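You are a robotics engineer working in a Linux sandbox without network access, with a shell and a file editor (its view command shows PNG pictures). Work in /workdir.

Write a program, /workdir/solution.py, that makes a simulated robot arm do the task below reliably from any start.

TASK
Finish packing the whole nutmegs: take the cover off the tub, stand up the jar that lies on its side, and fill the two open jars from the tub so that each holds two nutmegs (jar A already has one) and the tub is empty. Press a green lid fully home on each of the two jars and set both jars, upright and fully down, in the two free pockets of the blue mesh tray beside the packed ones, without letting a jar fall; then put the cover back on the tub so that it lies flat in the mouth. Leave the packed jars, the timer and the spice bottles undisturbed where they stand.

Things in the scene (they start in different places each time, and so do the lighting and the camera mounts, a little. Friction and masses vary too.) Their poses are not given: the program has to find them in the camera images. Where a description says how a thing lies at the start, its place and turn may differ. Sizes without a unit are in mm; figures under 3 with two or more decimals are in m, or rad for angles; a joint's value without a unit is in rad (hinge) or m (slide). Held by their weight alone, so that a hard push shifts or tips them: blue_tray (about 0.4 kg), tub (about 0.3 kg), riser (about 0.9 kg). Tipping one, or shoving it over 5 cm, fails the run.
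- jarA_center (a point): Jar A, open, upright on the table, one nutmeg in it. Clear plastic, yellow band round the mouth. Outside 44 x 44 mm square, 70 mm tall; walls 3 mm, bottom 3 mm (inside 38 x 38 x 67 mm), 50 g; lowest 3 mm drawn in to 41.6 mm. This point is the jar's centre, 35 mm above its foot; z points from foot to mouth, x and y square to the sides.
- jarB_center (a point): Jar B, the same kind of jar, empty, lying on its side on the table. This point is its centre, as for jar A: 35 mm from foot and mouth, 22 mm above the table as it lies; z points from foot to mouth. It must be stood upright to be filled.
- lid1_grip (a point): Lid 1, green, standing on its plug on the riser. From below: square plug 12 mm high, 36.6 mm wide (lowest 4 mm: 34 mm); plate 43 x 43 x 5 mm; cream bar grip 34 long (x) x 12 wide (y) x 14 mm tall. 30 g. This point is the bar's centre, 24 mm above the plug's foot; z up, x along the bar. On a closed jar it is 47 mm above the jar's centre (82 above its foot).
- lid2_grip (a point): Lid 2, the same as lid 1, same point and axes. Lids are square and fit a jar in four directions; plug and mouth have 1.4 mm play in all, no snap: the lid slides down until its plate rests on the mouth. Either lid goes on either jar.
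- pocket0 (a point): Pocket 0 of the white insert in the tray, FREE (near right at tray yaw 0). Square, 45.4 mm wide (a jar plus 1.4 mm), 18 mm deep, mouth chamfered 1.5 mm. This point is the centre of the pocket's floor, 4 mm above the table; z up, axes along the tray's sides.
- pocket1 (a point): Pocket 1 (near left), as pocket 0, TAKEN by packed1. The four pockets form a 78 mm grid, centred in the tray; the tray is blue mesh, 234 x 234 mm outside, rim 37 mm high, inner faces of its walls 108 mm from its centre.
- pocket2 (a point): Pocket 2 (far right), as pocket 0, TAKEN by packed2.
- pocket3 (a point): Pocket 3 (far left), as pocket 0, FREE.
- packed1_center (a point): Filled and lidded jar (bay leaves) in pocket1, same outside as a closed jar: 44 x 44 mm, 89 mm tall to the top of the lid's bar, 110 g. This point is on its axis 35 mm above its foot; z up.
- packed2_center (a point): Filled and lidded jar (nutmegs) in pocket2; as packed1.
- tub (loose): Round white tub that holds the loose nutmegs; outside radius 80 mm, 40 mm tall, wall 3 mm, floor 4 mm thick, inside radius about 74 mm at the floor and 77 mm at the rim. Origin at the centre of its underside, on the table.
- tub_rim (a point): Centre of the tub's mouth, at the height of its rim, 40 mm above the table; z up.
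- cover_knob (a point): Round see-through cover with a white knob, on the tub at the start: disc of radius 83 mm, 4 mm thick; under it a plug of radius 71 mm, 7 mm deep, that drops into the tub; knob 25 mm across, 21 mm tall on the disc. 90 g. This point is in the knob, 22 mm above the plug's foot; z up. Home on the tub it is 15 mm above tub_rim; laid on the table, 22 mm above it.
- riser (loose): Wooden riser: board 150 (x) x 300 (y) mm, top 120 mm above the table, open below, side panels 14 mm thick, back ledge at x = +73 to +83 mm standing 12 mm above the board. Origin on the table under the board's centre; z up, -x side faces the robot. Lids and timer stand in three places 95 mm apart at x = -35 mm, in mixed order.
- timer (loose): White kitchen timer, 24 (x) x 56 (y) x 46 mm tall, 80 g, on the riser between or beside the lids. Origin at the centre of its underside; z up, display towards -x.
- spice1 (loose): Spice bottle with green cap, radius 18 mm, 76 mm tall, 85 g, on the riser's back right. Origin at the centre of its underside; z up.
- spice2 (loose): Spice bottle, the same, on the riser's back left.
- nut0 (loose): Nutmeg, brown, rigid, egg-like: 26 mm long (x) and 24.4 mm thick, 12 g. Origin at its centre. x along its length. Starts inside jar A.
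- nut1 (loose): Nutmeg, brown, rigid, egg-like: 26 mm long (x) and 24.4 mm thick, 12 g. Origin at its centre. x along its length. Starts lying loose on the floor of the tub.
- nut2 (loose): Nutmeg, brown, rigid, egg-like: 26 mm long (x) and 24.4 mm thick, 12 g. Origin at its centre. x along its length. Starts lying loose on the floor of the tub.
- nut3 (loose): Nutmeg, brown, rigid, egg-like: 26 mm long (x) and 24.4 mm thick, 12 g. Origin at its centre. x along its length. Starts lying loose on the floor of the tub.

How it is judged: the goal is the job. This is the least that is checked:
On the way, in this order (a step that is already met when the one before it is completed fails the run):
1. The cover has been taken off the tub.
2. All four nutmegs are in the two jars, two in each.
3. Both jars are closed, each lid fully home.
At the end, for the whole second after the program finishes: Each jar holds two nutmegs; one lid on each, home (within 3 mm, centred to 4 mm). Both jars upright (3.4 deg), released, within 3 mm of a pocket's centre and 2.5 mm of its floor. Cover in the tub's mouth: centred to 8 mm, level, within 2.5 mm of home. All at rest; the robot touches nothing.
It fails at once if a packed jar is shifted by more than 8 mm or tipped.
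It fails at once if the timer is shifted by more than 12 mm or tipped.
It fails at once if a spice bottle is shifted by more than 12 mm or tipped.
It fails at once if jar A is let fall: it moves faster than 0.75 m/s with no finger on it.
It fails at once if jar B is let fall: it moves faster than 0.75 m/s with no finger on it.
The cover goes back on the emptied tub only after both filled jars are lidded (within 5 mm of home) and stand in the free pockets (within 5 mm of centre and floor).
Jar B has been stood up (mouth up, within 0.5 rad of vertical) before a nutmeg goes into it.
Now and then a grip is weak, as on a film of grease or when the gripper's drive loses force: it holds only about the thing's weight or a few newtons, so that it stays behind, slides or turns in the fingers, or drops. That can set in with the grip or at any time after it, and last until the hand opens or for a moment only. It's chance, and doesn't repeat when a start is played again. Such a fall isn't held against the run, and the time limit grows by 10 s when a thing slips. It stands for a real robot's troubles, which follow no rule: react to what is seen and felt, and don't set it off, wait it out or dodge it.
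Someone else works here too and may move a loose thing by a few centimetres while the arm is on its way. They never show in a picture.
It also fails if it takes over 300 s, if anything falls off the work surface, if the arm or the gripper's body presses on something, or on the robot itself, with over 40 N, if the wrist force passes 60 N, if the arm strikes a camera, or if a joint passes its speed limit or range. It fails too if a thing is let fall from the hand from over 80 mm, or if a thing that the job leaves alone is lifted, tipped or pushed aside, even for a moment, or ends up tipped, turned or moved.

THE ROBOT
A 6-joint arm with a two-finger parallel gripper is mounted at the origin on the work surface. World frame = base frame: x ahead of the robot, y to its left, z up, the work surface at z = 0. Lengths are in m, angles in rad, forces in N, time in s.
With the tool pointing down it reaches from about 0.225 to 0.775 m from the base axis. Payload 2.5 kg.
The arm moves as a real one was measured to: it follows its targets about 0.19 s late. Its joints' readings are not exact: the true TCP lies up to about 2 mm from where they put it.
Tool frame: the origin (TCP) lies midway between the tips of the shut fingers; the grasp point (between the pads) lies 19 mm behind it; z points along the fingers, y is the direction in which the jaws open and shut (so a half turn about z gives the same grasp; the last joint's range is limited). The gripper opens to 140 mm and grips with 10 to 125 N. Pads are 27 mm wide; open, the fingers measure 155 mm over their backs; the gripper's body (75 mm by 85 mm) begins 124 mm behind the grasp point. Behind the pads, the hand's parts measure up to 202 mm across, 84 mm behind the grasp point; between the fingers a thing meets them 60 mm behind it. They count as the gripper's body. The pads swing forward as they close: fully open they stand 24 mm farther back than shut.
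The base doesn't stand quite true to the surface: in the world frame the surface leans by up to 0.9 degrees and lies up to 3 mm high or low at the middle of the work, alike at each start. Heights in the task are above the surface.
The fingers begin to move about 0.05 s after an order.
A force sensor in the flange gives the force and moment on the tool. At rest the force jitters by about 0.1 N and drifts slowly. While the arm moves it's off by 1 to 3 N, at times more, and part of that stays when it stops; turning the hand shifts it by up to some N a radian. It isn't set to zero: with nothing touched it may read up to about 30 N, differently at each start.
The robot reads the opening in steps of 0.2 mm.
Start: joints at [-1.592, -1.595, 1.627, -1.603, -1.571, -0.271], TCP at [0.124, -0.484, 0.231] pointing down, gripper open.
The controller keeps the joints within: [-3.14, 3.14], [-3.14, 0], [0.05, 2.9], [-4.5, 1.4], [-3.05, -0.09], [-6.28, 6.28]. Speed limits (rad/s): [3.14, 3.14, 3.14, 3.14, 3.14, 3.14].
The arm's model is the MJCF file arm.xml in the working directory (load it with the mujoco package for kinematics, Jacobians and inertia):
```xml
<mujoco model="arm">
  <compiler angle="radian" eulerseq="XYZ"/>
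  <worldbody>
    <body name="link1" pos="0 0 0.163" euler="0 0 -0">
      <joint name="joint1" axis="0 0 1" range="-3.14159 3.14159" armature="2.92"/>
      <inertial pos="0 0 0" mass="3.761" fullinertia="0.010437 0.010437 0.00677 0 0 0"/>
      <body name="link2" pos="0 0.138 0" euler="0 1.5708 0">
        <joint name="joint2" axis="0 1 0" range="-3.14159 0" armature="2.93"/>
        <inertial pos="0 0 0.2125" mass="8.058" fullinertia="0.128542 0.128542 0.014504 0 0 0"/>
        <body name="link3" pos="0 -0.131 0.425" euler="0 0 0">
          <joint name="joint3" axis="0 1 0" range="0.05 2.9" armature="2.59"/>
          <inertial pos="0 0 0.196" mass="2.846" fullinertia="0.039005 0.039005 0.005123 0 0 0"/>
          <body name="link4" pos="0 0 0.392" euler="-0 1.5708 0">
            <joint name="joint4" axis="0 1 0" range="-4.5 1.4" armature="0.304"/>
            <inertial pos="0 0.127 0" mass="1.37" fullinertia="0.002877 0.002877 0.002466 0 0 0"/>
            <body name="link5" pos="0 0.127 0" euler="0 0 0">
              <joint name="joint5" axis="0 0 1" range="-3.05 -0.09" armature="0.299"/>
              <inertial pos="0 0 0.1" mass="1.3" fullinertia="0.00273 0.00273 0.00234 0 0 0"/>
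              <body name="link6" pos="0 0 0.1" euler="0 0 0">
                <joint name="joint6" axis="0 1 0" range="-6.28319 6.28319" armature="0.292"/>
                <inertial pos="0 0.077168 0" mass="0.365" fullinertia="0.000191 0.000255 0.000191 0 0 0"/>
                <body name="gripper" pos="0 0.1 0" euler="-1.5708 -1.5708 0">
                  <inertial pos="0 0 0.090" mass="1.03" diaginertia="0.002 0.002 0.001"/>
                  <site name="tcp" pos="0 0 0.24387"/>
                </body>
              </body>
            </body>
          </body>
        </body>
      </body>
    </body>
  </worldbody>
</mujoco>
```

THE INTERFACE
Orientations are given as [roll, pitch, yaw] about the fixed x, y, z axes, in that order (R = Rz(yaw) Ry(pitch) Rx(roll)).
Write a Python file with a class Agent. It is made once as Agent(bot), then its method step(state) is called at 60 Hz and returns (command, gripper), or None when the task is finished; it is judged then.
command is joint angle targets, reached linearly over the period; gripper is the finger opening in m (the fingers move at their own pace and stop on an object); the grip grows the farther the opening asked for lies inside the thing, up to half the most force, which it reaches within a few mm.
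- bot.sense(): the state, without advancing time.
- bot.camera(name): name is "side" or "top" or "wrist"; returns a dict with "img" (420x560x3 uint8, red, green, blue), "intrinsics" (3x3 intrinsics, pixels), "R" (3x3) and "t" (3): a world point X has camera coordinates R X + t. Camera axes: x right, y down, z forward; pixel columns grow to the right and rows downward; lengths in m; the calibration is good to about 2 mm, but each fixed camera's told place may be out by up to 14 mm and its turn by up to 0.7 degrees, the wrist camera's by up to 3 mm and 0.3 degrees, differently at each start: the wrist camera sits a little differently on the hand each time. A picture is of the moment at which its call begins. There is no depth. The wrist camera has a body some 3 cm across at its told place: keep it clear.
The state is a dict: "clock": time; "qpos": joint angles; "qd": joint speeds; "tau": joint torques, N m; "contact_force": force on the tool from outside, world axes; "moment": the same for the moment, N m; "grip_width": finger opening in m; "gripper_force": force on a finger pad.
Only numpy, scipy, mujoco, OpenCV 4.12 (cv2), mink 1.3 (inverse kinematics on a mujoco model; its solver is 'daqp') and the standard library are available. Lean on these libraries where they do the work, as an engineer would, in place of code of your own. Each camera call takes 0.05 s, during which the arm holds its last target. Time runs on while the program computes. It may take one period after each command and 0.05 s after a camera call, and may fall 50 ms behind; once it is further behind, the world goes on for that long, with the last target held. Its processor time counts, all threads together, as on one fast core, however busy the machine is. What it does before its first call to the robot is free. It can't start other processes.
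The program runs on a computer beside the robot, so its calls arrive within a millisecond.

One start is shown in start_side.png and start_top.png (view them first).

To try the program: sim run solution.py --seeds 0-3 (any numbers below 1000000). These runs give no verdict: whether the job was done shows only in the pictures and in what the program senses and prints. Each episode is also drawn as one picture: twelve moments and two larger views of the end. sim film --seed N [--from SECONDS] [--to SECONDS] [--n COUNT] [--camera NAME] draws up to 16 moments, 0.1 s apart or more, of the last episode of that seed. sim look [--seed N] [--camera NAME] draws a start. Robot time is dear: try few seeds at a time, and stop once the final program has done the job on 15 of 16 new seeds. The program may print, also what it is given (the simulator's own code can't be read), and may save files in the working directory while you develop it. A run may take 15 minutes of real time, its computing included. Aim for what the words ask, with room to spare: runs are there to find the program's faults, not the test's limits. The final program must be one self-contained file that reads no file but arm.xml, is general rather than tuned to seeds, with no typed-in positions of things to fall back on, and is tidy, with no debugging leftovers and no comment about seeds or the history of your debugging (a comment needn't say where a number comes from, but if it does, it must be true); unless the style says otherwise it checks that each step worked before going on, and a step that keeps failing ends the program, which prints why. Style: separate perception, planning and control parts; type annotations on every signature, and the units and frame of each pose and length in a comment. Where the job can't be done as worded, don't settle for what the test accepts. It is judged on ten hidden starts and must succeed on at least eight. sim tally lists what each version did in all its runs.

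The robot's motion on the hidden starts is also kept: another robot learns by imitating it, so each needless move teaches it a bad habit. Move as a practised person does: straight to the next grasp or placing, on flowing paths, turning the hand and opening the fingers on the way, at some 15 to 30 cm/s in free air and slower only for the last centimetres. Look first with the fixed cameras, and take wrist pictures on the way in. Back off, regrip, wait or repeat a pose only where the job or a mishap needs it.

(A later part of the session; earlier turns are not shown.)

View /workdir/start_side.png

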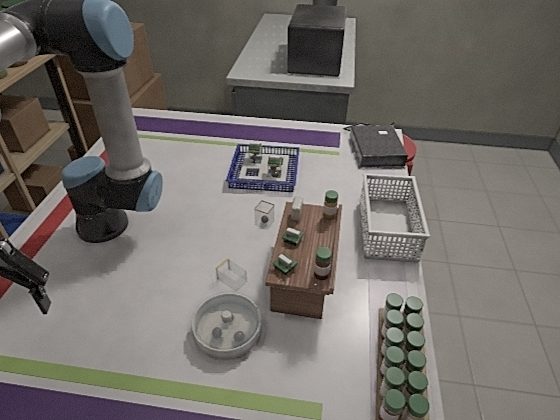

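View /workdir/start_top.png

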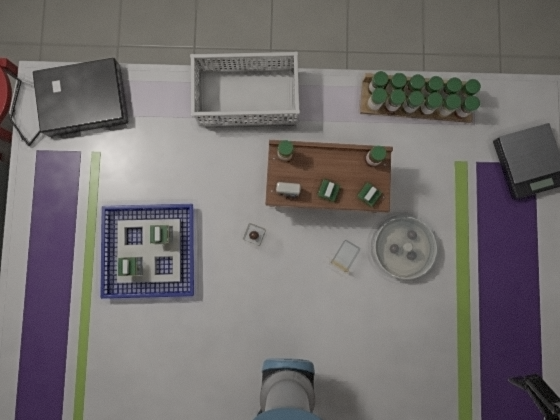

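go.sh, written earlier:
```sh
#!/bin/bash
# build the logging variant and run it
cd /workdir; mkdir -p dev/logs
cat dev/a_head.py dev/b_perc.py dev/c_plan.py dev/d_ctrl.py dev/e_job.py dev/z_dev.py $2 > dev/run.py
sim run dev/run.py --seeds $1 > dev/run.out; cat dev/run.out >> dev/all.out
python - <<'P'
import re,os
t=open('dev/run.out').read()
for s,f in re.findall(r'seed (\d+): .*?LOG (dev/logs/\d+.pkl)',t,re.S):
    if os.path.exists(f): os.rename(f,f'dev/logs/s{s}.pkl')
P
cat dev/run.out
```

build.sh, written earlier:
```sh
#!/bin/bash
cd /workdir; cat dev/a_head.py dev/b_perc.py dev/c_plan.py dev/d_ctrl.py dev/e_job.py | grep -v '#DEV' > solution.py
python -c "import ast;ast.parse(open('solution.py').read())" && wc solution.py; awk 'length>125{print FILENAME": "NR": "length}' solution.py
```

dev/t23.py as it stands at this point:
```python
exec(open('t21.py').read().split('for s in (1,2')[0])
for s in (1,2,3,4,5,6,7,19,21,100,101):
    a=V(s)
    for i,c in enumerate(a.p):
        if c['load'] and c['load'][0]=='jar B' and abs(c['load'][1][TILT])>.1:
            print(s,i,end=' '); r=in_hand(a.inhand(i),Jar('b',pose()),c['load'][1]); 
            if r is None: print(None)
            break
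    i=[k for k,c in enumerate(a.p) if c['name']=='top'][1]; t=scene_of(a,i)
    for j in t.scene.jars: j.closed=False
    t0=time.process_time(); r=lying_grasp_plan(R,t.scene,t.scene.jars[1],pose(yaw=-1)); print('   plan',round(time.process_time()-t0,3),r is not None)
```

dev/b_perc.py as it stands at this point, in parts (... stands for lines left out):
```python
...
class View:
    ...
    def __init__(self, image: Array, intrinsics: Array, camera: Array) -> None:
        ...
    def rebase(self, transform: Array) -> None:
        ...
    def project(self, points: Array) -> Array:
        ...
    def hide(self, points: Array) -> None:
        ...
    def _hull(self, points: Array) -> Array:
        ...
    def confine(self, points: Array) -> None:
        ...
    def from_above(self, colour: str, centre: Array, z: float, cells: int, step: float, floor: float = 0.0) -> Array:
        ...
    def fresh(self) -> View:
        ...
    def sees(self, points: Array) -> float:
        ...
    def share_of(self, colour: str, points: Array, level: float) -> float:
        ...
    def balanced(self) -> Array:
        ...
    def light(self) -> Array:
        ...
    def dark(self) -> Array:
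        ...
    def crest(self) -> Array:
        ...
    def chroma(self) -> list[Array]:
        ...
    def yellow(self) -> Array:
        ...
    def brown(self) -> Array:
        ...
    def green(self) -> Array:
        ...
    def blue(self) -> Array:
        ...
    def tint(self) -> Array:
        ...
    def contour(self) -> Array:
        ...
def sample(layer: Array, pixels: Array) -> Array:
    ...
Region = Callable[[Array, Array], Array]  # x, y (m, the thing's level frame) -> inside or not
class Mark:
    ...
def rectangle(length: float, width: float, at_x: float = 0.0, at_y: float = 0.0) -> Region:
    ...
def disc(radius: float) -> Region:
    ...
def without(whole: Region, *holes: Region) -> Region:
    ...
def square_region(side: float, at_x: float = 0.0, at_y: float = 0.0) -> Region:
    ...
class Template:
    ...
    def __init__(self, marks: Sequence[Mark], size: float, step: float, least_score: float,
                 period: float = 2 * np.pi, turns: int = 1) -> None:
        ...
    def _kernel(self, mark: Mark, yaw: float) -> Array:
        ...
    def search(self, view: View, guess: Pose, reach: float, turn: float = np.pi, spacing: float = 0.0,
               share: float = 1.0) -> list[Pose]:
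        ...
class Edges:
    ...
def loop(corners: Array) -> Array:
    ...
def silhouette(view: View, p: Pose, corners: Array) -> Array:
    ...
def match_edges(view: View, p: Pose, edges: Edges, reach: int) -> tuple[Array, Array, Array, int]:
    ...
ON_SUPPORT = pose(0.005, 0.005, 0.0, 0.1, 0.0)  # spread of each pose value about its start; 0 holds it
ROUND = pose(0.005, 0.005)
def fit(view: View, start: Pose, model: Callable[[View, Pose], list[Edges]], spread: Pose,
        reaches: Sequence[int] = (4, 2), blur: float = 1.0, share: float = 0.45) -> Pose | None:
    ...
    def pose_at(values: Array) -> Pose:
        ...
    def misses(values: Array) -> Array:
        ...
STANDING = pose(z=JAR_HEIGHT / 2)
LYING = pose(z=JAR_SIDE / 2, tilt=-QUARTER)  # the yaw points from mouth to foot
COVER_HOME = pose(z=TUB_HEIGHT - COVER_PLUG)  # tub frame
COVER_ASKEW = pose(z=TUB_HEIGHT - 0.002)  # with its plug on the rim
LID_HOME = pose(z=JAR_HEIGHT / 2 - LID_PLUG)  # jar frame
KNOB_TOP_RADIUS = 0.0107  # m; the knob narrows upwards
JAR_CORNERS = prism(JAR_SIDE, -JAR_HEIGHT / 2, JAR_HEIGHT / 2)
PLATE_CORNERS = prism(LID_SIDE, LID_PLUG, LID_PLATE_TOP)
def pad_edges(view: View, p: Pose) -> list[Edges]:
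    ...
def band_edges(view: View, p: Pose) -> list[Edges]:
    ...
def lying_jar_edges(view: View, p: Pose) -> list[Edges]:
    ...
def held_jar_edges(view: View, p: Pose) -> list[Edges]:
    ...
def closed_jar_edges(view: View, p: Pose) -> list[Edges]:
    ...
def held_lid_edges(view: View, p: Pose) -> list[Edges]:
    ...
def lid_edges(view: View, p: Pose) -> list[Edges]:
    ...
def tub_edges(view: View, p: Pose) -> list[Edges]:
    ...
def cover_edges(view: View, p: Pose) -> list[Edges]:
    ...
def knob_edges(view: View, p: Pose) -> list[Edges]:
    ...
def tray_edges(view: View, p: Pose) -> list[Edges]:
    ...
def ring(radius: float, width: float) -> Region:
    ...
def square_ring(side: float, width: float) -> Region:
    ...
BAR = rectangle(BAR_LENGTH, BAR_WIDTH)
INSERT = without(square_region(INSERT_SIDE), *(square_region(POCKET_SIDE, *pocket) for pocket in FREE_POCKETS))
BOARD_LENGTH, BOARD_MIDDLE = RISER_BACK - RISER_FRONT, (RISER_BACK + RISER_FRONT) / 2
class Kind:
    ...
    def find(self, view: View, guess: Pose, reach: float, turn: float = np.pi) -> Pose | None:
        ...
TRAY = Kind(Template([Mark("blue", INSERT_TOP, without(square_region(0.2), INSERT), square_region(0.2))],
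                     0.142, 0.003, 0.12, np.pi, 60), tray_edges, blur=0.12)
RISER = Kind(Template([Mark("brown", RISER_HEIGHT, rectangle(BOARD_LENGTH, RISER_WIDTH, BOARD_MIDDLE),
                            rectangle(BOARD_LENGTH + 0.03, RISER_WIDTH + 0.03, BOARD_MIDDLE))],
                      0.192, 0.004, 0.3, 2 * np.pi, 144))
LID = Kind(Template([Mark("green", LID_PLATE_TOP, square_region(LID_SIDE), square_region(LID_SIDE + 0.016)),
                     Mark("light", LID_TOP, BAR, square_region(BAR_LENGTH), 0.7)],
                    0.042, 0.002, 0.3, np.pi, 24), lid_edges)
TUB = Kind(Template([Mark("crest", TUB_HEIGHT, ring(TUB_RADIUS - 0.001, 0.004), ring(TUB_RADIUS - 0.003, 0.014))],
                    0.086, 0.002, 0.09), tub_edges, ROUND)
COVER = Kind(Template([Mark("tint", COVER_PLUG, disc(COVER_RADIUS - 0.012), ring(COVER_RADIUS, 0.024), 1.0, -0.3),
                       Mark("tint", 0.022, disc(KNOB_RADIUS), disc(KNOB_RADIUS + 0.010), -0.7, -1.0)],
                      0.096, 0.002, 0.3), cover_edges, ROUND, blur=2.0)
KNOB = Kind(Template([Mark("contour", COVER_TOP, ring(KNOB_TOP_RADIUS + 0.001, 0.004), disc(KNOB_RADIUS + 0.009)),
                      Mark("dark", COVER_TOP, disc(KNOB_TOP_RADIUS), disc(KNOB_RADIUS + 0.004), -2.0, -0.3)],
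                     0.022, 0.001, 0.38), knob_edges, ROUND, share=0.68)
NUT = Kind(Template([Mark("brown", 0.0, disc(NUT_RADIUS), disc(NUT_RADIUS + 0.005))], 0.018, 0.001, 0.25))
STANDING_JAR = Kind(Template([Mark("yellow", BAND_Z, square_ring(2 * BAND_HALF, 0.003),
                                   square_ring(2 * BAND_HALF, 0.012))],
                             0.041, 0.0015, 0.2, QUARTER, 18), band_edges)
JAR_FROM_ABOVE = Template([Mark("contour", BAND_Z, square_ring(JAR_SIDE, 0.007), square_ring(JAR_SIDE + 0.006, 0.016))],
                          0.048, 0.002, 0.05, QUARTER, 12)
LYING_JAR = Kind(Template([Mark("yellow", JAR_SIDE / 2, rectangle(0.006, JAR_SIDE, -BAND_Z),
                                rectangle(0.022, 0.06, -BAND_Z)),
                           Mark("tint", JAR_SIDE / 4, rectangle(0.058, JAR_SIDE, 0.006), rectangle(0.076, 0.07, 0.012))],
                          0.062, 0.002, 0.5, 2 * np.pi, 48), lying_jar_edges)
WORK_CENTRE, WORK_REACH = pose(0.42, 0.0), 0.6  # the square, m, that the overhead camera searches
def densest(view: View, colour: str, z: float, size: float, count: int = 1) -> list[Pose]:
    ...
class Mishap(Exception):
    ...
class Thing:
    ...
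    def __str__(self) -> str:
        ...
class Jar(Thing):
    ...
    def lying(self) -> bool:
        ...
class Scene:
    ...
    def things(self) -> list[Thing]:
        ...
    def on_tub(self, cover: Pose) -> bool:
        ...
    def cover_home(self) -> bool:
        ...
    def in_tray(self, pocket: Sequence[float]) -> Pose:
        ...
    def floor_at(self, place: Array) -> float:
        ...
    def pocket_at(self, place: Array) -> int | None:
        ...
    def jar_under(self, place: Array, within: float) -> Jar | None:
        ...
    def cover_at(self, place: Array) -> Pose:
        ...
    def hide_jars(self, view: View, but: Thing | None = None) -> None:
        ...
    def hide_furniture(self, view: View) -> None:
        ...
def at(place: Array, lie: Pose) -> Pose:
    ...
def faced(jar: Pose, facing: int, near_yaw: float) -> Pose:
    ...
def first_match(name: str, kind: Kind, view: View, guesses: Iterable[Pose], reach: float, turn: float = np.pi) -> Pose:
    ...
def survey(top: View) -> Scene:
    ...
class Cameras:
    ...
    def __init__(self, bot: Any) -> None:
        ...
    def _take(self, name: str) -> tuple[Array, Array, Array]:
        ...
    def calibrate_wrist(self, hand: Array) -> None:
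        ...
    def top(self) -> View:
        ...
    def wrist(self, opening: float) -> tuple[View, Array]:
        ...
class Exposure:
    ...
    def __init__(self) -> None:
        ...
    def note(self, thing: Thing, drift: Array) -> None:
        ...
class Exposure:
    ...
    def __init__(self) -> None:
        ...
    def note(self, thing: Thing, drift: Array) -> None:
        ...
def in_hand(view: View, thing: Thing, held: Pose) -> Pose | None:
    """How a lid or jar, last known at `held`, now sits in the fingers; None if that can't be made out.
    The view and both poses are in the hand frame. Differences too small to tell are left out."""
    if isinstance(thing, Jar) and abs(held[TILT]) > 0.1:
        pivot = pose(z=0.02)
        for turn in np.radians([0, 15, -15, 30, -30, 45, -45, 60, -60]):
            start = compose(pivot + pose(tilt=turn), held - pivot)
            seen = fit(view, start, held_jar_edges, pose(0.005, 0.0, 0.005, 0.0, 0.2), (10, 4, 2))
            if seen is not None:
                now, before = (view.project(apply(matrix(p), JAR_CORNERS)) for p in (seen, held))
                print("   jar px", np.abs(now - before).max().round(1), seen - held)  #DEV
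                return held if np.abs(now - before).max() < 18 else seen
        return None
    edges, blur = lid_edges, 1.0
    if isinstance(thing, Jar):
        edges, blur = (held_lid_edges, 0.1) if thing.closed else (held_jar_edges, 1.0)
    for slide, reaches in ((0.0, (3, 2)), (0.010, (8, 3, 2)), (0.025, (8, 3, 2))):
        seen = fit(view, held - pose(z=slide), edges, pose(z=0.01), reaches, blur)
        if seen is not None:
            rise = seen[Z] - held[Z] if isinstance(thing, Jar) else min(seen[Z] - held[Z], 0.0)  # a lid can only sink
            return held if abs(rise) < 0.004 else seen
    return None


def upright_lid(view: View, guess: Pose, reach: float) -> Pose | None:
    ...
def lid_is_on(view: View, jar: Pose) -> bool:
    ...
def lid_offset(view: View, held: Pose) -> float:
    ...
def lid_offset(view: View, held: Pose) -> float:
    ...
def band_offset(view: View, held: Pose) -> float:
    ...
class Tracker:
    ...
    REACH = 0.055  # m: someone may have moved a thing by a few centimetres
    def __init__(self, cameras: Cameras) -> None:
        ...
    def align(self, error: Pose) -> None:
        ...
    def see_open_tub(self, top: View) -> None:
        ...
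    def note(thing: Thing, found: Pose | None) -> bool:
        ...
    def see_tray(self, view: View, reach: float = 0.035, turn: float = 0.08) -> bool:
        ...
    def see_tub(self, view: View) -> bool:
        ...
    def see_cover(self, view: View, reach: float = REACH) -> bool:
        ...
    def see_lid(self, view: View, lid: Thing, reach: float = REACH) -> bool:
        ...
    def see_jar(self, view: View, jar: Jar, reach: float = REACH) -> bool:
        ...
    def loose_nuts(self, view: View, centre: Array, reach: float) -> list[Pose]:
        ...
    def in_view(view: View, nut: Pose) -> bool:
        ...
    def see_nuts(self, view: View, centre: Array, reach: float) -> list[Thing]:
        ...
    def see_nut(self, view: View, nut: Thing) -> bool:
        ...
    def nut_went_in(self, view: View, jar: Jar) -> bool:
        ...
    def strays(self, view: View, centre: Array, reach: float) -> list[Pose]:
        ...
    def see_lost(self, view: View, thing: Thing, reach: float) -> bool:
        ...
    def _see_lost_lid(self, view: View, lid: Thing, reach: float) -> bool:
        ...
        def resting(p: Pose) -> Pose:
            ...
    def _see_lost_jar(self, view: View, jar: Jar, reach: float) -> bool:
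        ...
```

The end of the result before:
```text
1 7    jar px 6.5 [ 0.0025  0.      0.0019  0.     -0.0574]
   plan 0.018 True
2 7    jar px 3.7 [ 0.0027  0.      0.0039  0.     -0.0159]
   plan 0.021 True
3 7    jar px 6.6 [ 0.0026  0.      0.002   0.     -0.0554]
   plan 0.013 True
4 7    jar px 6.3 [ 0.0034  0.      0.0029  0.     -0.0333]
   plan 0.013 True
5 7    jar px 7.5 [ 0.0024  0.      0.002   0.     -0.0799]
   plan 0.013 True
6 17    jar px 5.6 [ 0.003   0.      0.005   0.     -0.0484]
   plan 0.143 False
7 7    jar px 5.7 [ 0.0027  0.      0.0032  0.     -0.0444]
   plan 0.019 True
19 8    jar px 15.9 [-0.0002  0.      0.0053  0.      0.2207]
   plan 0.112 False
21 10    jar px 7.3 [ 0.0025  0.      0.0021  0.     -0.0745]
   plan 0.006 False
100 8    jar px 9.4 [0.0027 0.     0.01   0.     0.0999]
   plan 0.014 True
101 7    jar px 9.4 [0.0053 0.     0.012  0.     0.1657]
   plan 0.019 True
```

```bash
cd /workdir/dev; sed -i 's/before).max() < 18 else/before).max() < 22 else/' b_perc.py; cat > t23.py <<'E'
exec(open('t21.py').read().split('for s in (1,2')[0])
for s in (6,19,21):
    a=V(s)
    i=[k for k,c in enumerate(a.p) if c['name']=='top'][1]; t=scene_of(a,i+1)
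    for j in t.scene.jars: j.closed=False
    now=a.L[np.searchsorted(a.L[:,0],a.p[i]['st']['clock']),1:6]
    t0=time.process_time(); r=lying_grasp_plan(R,t.scene,t.scene.jars[1],now); print('   plan',round(time.process_time()-t0,3),r, [j.pose for j in t.scene.jars])
E
python t23.py; ./build.sh;  ./go.sh 100,19 | grep -v -e grip\ [0-9] -e brown 
```

```text
   plan 0.107 None [array([0.4184, 0.0614, 0.035 , 0.5236, 0.    ]), array([ 0.4674, -0.0286,  0.022 , -0.2618, -1.5708])]
   plan 0.106 None [array([0.4848, 0.0668, 0.035 , 0.    , 0.    ]), array([ 0.4818, -0.0322,  0.022 , -0.7854, -1.5708])]
   plan 0.006 None [array([ 0.4655,  0.075 ,  0.035 , -0.2618,  0.    ]), array([ 0.4425, -0.019 ,  0.022 , -1.0472, -1.5708])]
  2105  12809 105398 solution.py
seed 100: ran (58.46 s, 0.16 s of it while the program computed)
  peaks (forces smoothed over 0.04 s; joint_speed as a share of its limit): {'wrist_N': 8.01, 'joint_speed': 0.38}
  printed:
    LOG dev/logs/76816939.pkl
       0.0 s  take the cover off
       look 113 [ 7.3 18.   0.   0.   0. ]
       delay 15.6 7.8
       look 27 [-2.7 -0.8  0.   0.   0. ]
       touch [-0.   0.   0.1  0.   0.1]
       5.0 s  look into the tub
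       5.1 s  stand jar B up
       look 112 [-3.6  1.4  0.  35.7  0. ]
       delay 10.4 10.4
       look 28 [ 0.2 -0.6  0.   0.5  0. ]
       jar px 6.0 [0.0036 0.     0.0088 0.     0.0834]
       look 38 False
       look 38 [0. 0. 0. 0. 0.]
       touch [ 0.  -0.   0.4  0.   0. ]
      11.0 s  put a nutmeg into jar B
       look 114 False
       look 114 [0. 0. 0. 0. 0.]
       look 26 [-0.6  2.2  0.   0.   0. ]
       look 111 [-0.7 -1.   0.   0.   0. ]
       delay 7.1 8.8
       look 27 [0.1 0.8 0.  0.  0. ]
      15.7 s  put a nutmeg into jar A
       look 111 False
       look 111 [0. 0. 0. 0. 0.]
       look 26 [ 0.1 -0.1  0.   0.   0. ]
       look 113 [-2.  -4.1  0.   0.   0. ]
       delay -2.2 7.1
       look 27 [1.  1.4 0.  0.  0. ]
      19.8 s  put a nutmeg into jar B
       look 113 [ 0.3 -1.6  0.   0.   0. ]
       delay 11.5 8.8
       look 28 [0.2 0.8 0.  0.  0. ]
       look 112 False
       look 112 [0. 0. 0. 0. 0.]
       look 26 [-0.3 -0.3  0.   0.   0. ]
      24.2 s  close jar B
       look 112 [-0.2  1.9  0.   6.8  0. ]
       look 27 [ 0.4 -0.5  0.   0.4  0. ]
       lid -0.82
       look 62 [  0.3   0.    0.  -15.6   0. ]
       lid -0.31
       look 30 [ 0.2  0.3  0.  -1.   0. ]
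       touch [ 0.  -0.  -0.  -0.1 -0. ]
      29.4 s  set jar B in the tray
       band -0.27
       band 0.17
       look 98 [1.2 8.6 0.  2.1 0. ]
       band 0.04
       delay 19.6 10.4
       look 12 [-0.3 -2.4  0.   0.9  0. ]
       touch [-0.1 -0.   0.8  0.1  0.2]
      34.5 s  close jar A
       look 114 [-1.4 -0.3  0.  25.8  0. ]
       delay 15.5 11.0
       look 25 [ 0.9  0.8  0.  -3.   0. ]
      38.2 s    the grip on the lid has gone weak
      38.4 s  put the lid down
      40.5 s  find the lid
      40.5 s  close jar A
       delay -42.8 10.4
       look 4 [-0.  -0.2  0.   5.9  0. ]
       lid -0.05
       look 63 [-0.2 -1.2  0.   5.1  0. ]
       lid -0.0
       look 29 [ 0.1 -0.   0.   7.9  0. ]
       touch [ 0.  -0.  -0.1 -0.  -0.1]
      44.7 s  set jar A in the tray
       band -0.33
       band -0.12
       look 96 [-1.  -1.   0.  -4.8  0. ]
       band -0.07
       delay 5.0 8.8
       look 11 [0.3 1.5 0.  1.9 0. ]
       touch [-0.1  0.   0.7  0.1  0.1]
      49.7 s  put the cover back
       look 113 [-0.6 -2.   0.   0.   0. ]
       delay 16.1 10.4
       look 28 [0.2 1.2 0.  0.  0. ]
       look 113 [-2.7  0.5  0.   0.   0. ]
       delay 1.6 8.8
       look 26 [1.7 0.6 0.  0.  0. ]
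       touch [ 0.   0.  -0.3  0.1  0.1]
      56.5 s  withdraw
      57.2 s  done
seed 19: ran (55.27 s, 0.23 s of it while the program computed)
  peaks (forces smoothed over 0.04 s; joint_speed as a share of its limit): {'wrist_N': 7.65, 'joint_speed': 0.53}
  printed:
    LOG dev/logs/76527373.pkl
       0.0 s  take the cover off
       look 114 [-13.3 -12.5   0.    0.    0. ]
       delay 5.7 2.8
       look 25 [-1.  -0.7  0.   0.   0. ]
       touch [-0.   0.   0.2 -0.   0.1]
       4.9 s  look into the tub
       4.9 s  stand jar B up
       look 111 False
       look 111 [0. 0. 0. 0. 0.]
       look 25 [  1.9  -0.2   0.  -56.5   0. ]
       replan
       delay 9.9 5.7
       look 27 [-1.   0.   0.   6.7  0. ]
       jar px 4.8 [0.0033 0.     0.0077 0.     0.0493]
       look 40 False
       look 40 [0. 0. 0. 0. 0.]
      11.3 s  put a nutmeg into jar B
       look 113 [-1.  -2.4  0.   0.   0. ]
       delay 5.5 5.6
       look 27 [-0.1 -0.   0.   0.   0. ]
       look 112 [ 0.  -2.9  0.   0.   0. ]
       delay 2.2 5.5
       look 27 [0.8 0.7 0.  0.  0. ]
      16.3 s  put a nutmeg into jar A
       look 113 [ 0.2 -0.2  0.   0.   0. ]
       delay 6.0 5.6
       look 27 [-0.5 -0.1  0.   0.   0. ]
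       look 111 [4.5 0.3 0.  0.  0. ]
       delay 6.3 5.7
       look 26 [-1.8  0.2  0.   0.   0. ]
      21.1 s  put a nutmeg into jar B
       look 113 [-0.5 -0.9  0.   0.   0. ]
       delay 6.6 5.8
       look 27 [-0.7  0.4  0.   0.   0. ]
       look 115 [-0.7 -0.3  0.   0.   0. ]
       delay 4.0 5.7
       look 28 [0.7 0.4 0.  0.  0. ]
      25.9 s  close jar B
       look 112 [  5.5  -0.4   0.  -76.1   0. ]
       delay 11.4 5.8
       look 28 [ -0.3  -0.6   0.  -14.9   0. ]
       lid -0.87
       look 64 [ 1.1 -0.6  0.  14.   0. ]
       lid -0.33
       look 29 [ 0.4 -0.2  0.   1.2  0. ]
       touch [ 0.  -0.  -0.  -0.  -0.1]
      31.8 s  set jar B in the tray
       band -0.75
       band -0.37
       look 98 [7.3 3.4 0.  4.2 0. ]
       band -0.26
       delay 14.2 6.0
       look 11 [-1.  -1.6  0.  -1.3  0. ]
       touch [-0.1 -0.   0.5  0.   0.2]
      36.5 s  close jar A
       look 114 [  5.5  -2.3   0.  -74.5   0. ]
       delay 6.4 6.1
       look 26 [ -0.2   0.1   0.  -14.1   0. ]
       lid -0.85
       look 64 [ 0.9  0.1  0.  13.1  0. ]
       lid -0.31
       look 29 [ 0.2  0.1  0.  -2.5  0. ]
       touch [ 0.   0.  -0.1  0.  -0.1]
      42.7 s  set jar A in the tray
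       band -0.49
       band -0.18
       look 98 [-0.7 -1.6  0.   0.3  0. ]
       band -0.2
       delay 0.7 6.0
       look 10 [0.5 1.8 0.  0.2 0. ]
       touch [-0.1 -0.   0.3 -0.   0.3]
      46.8 s  put the cover back
       look 112 [ 0.  -1.3  0.   0.   0. ]
       delay 11.5 6.1
       look 27 [0.1 1.  0.  0.  0. ]
       look 112 False
       look 112 [0. 0. 0. 0. 0.]
       look 26 [2.3 2.2 0.  0.  0. ]
       touch [-0.   0.1 -0.3  0.   0.2]
      53.3 s  withdraw
      54.0 s  done
seed 19 drawn, picture: /workdir/pics/film_50_19.png
seed 100 drawn, picture: /workdir/pics/film_50_100.png
2 run
```

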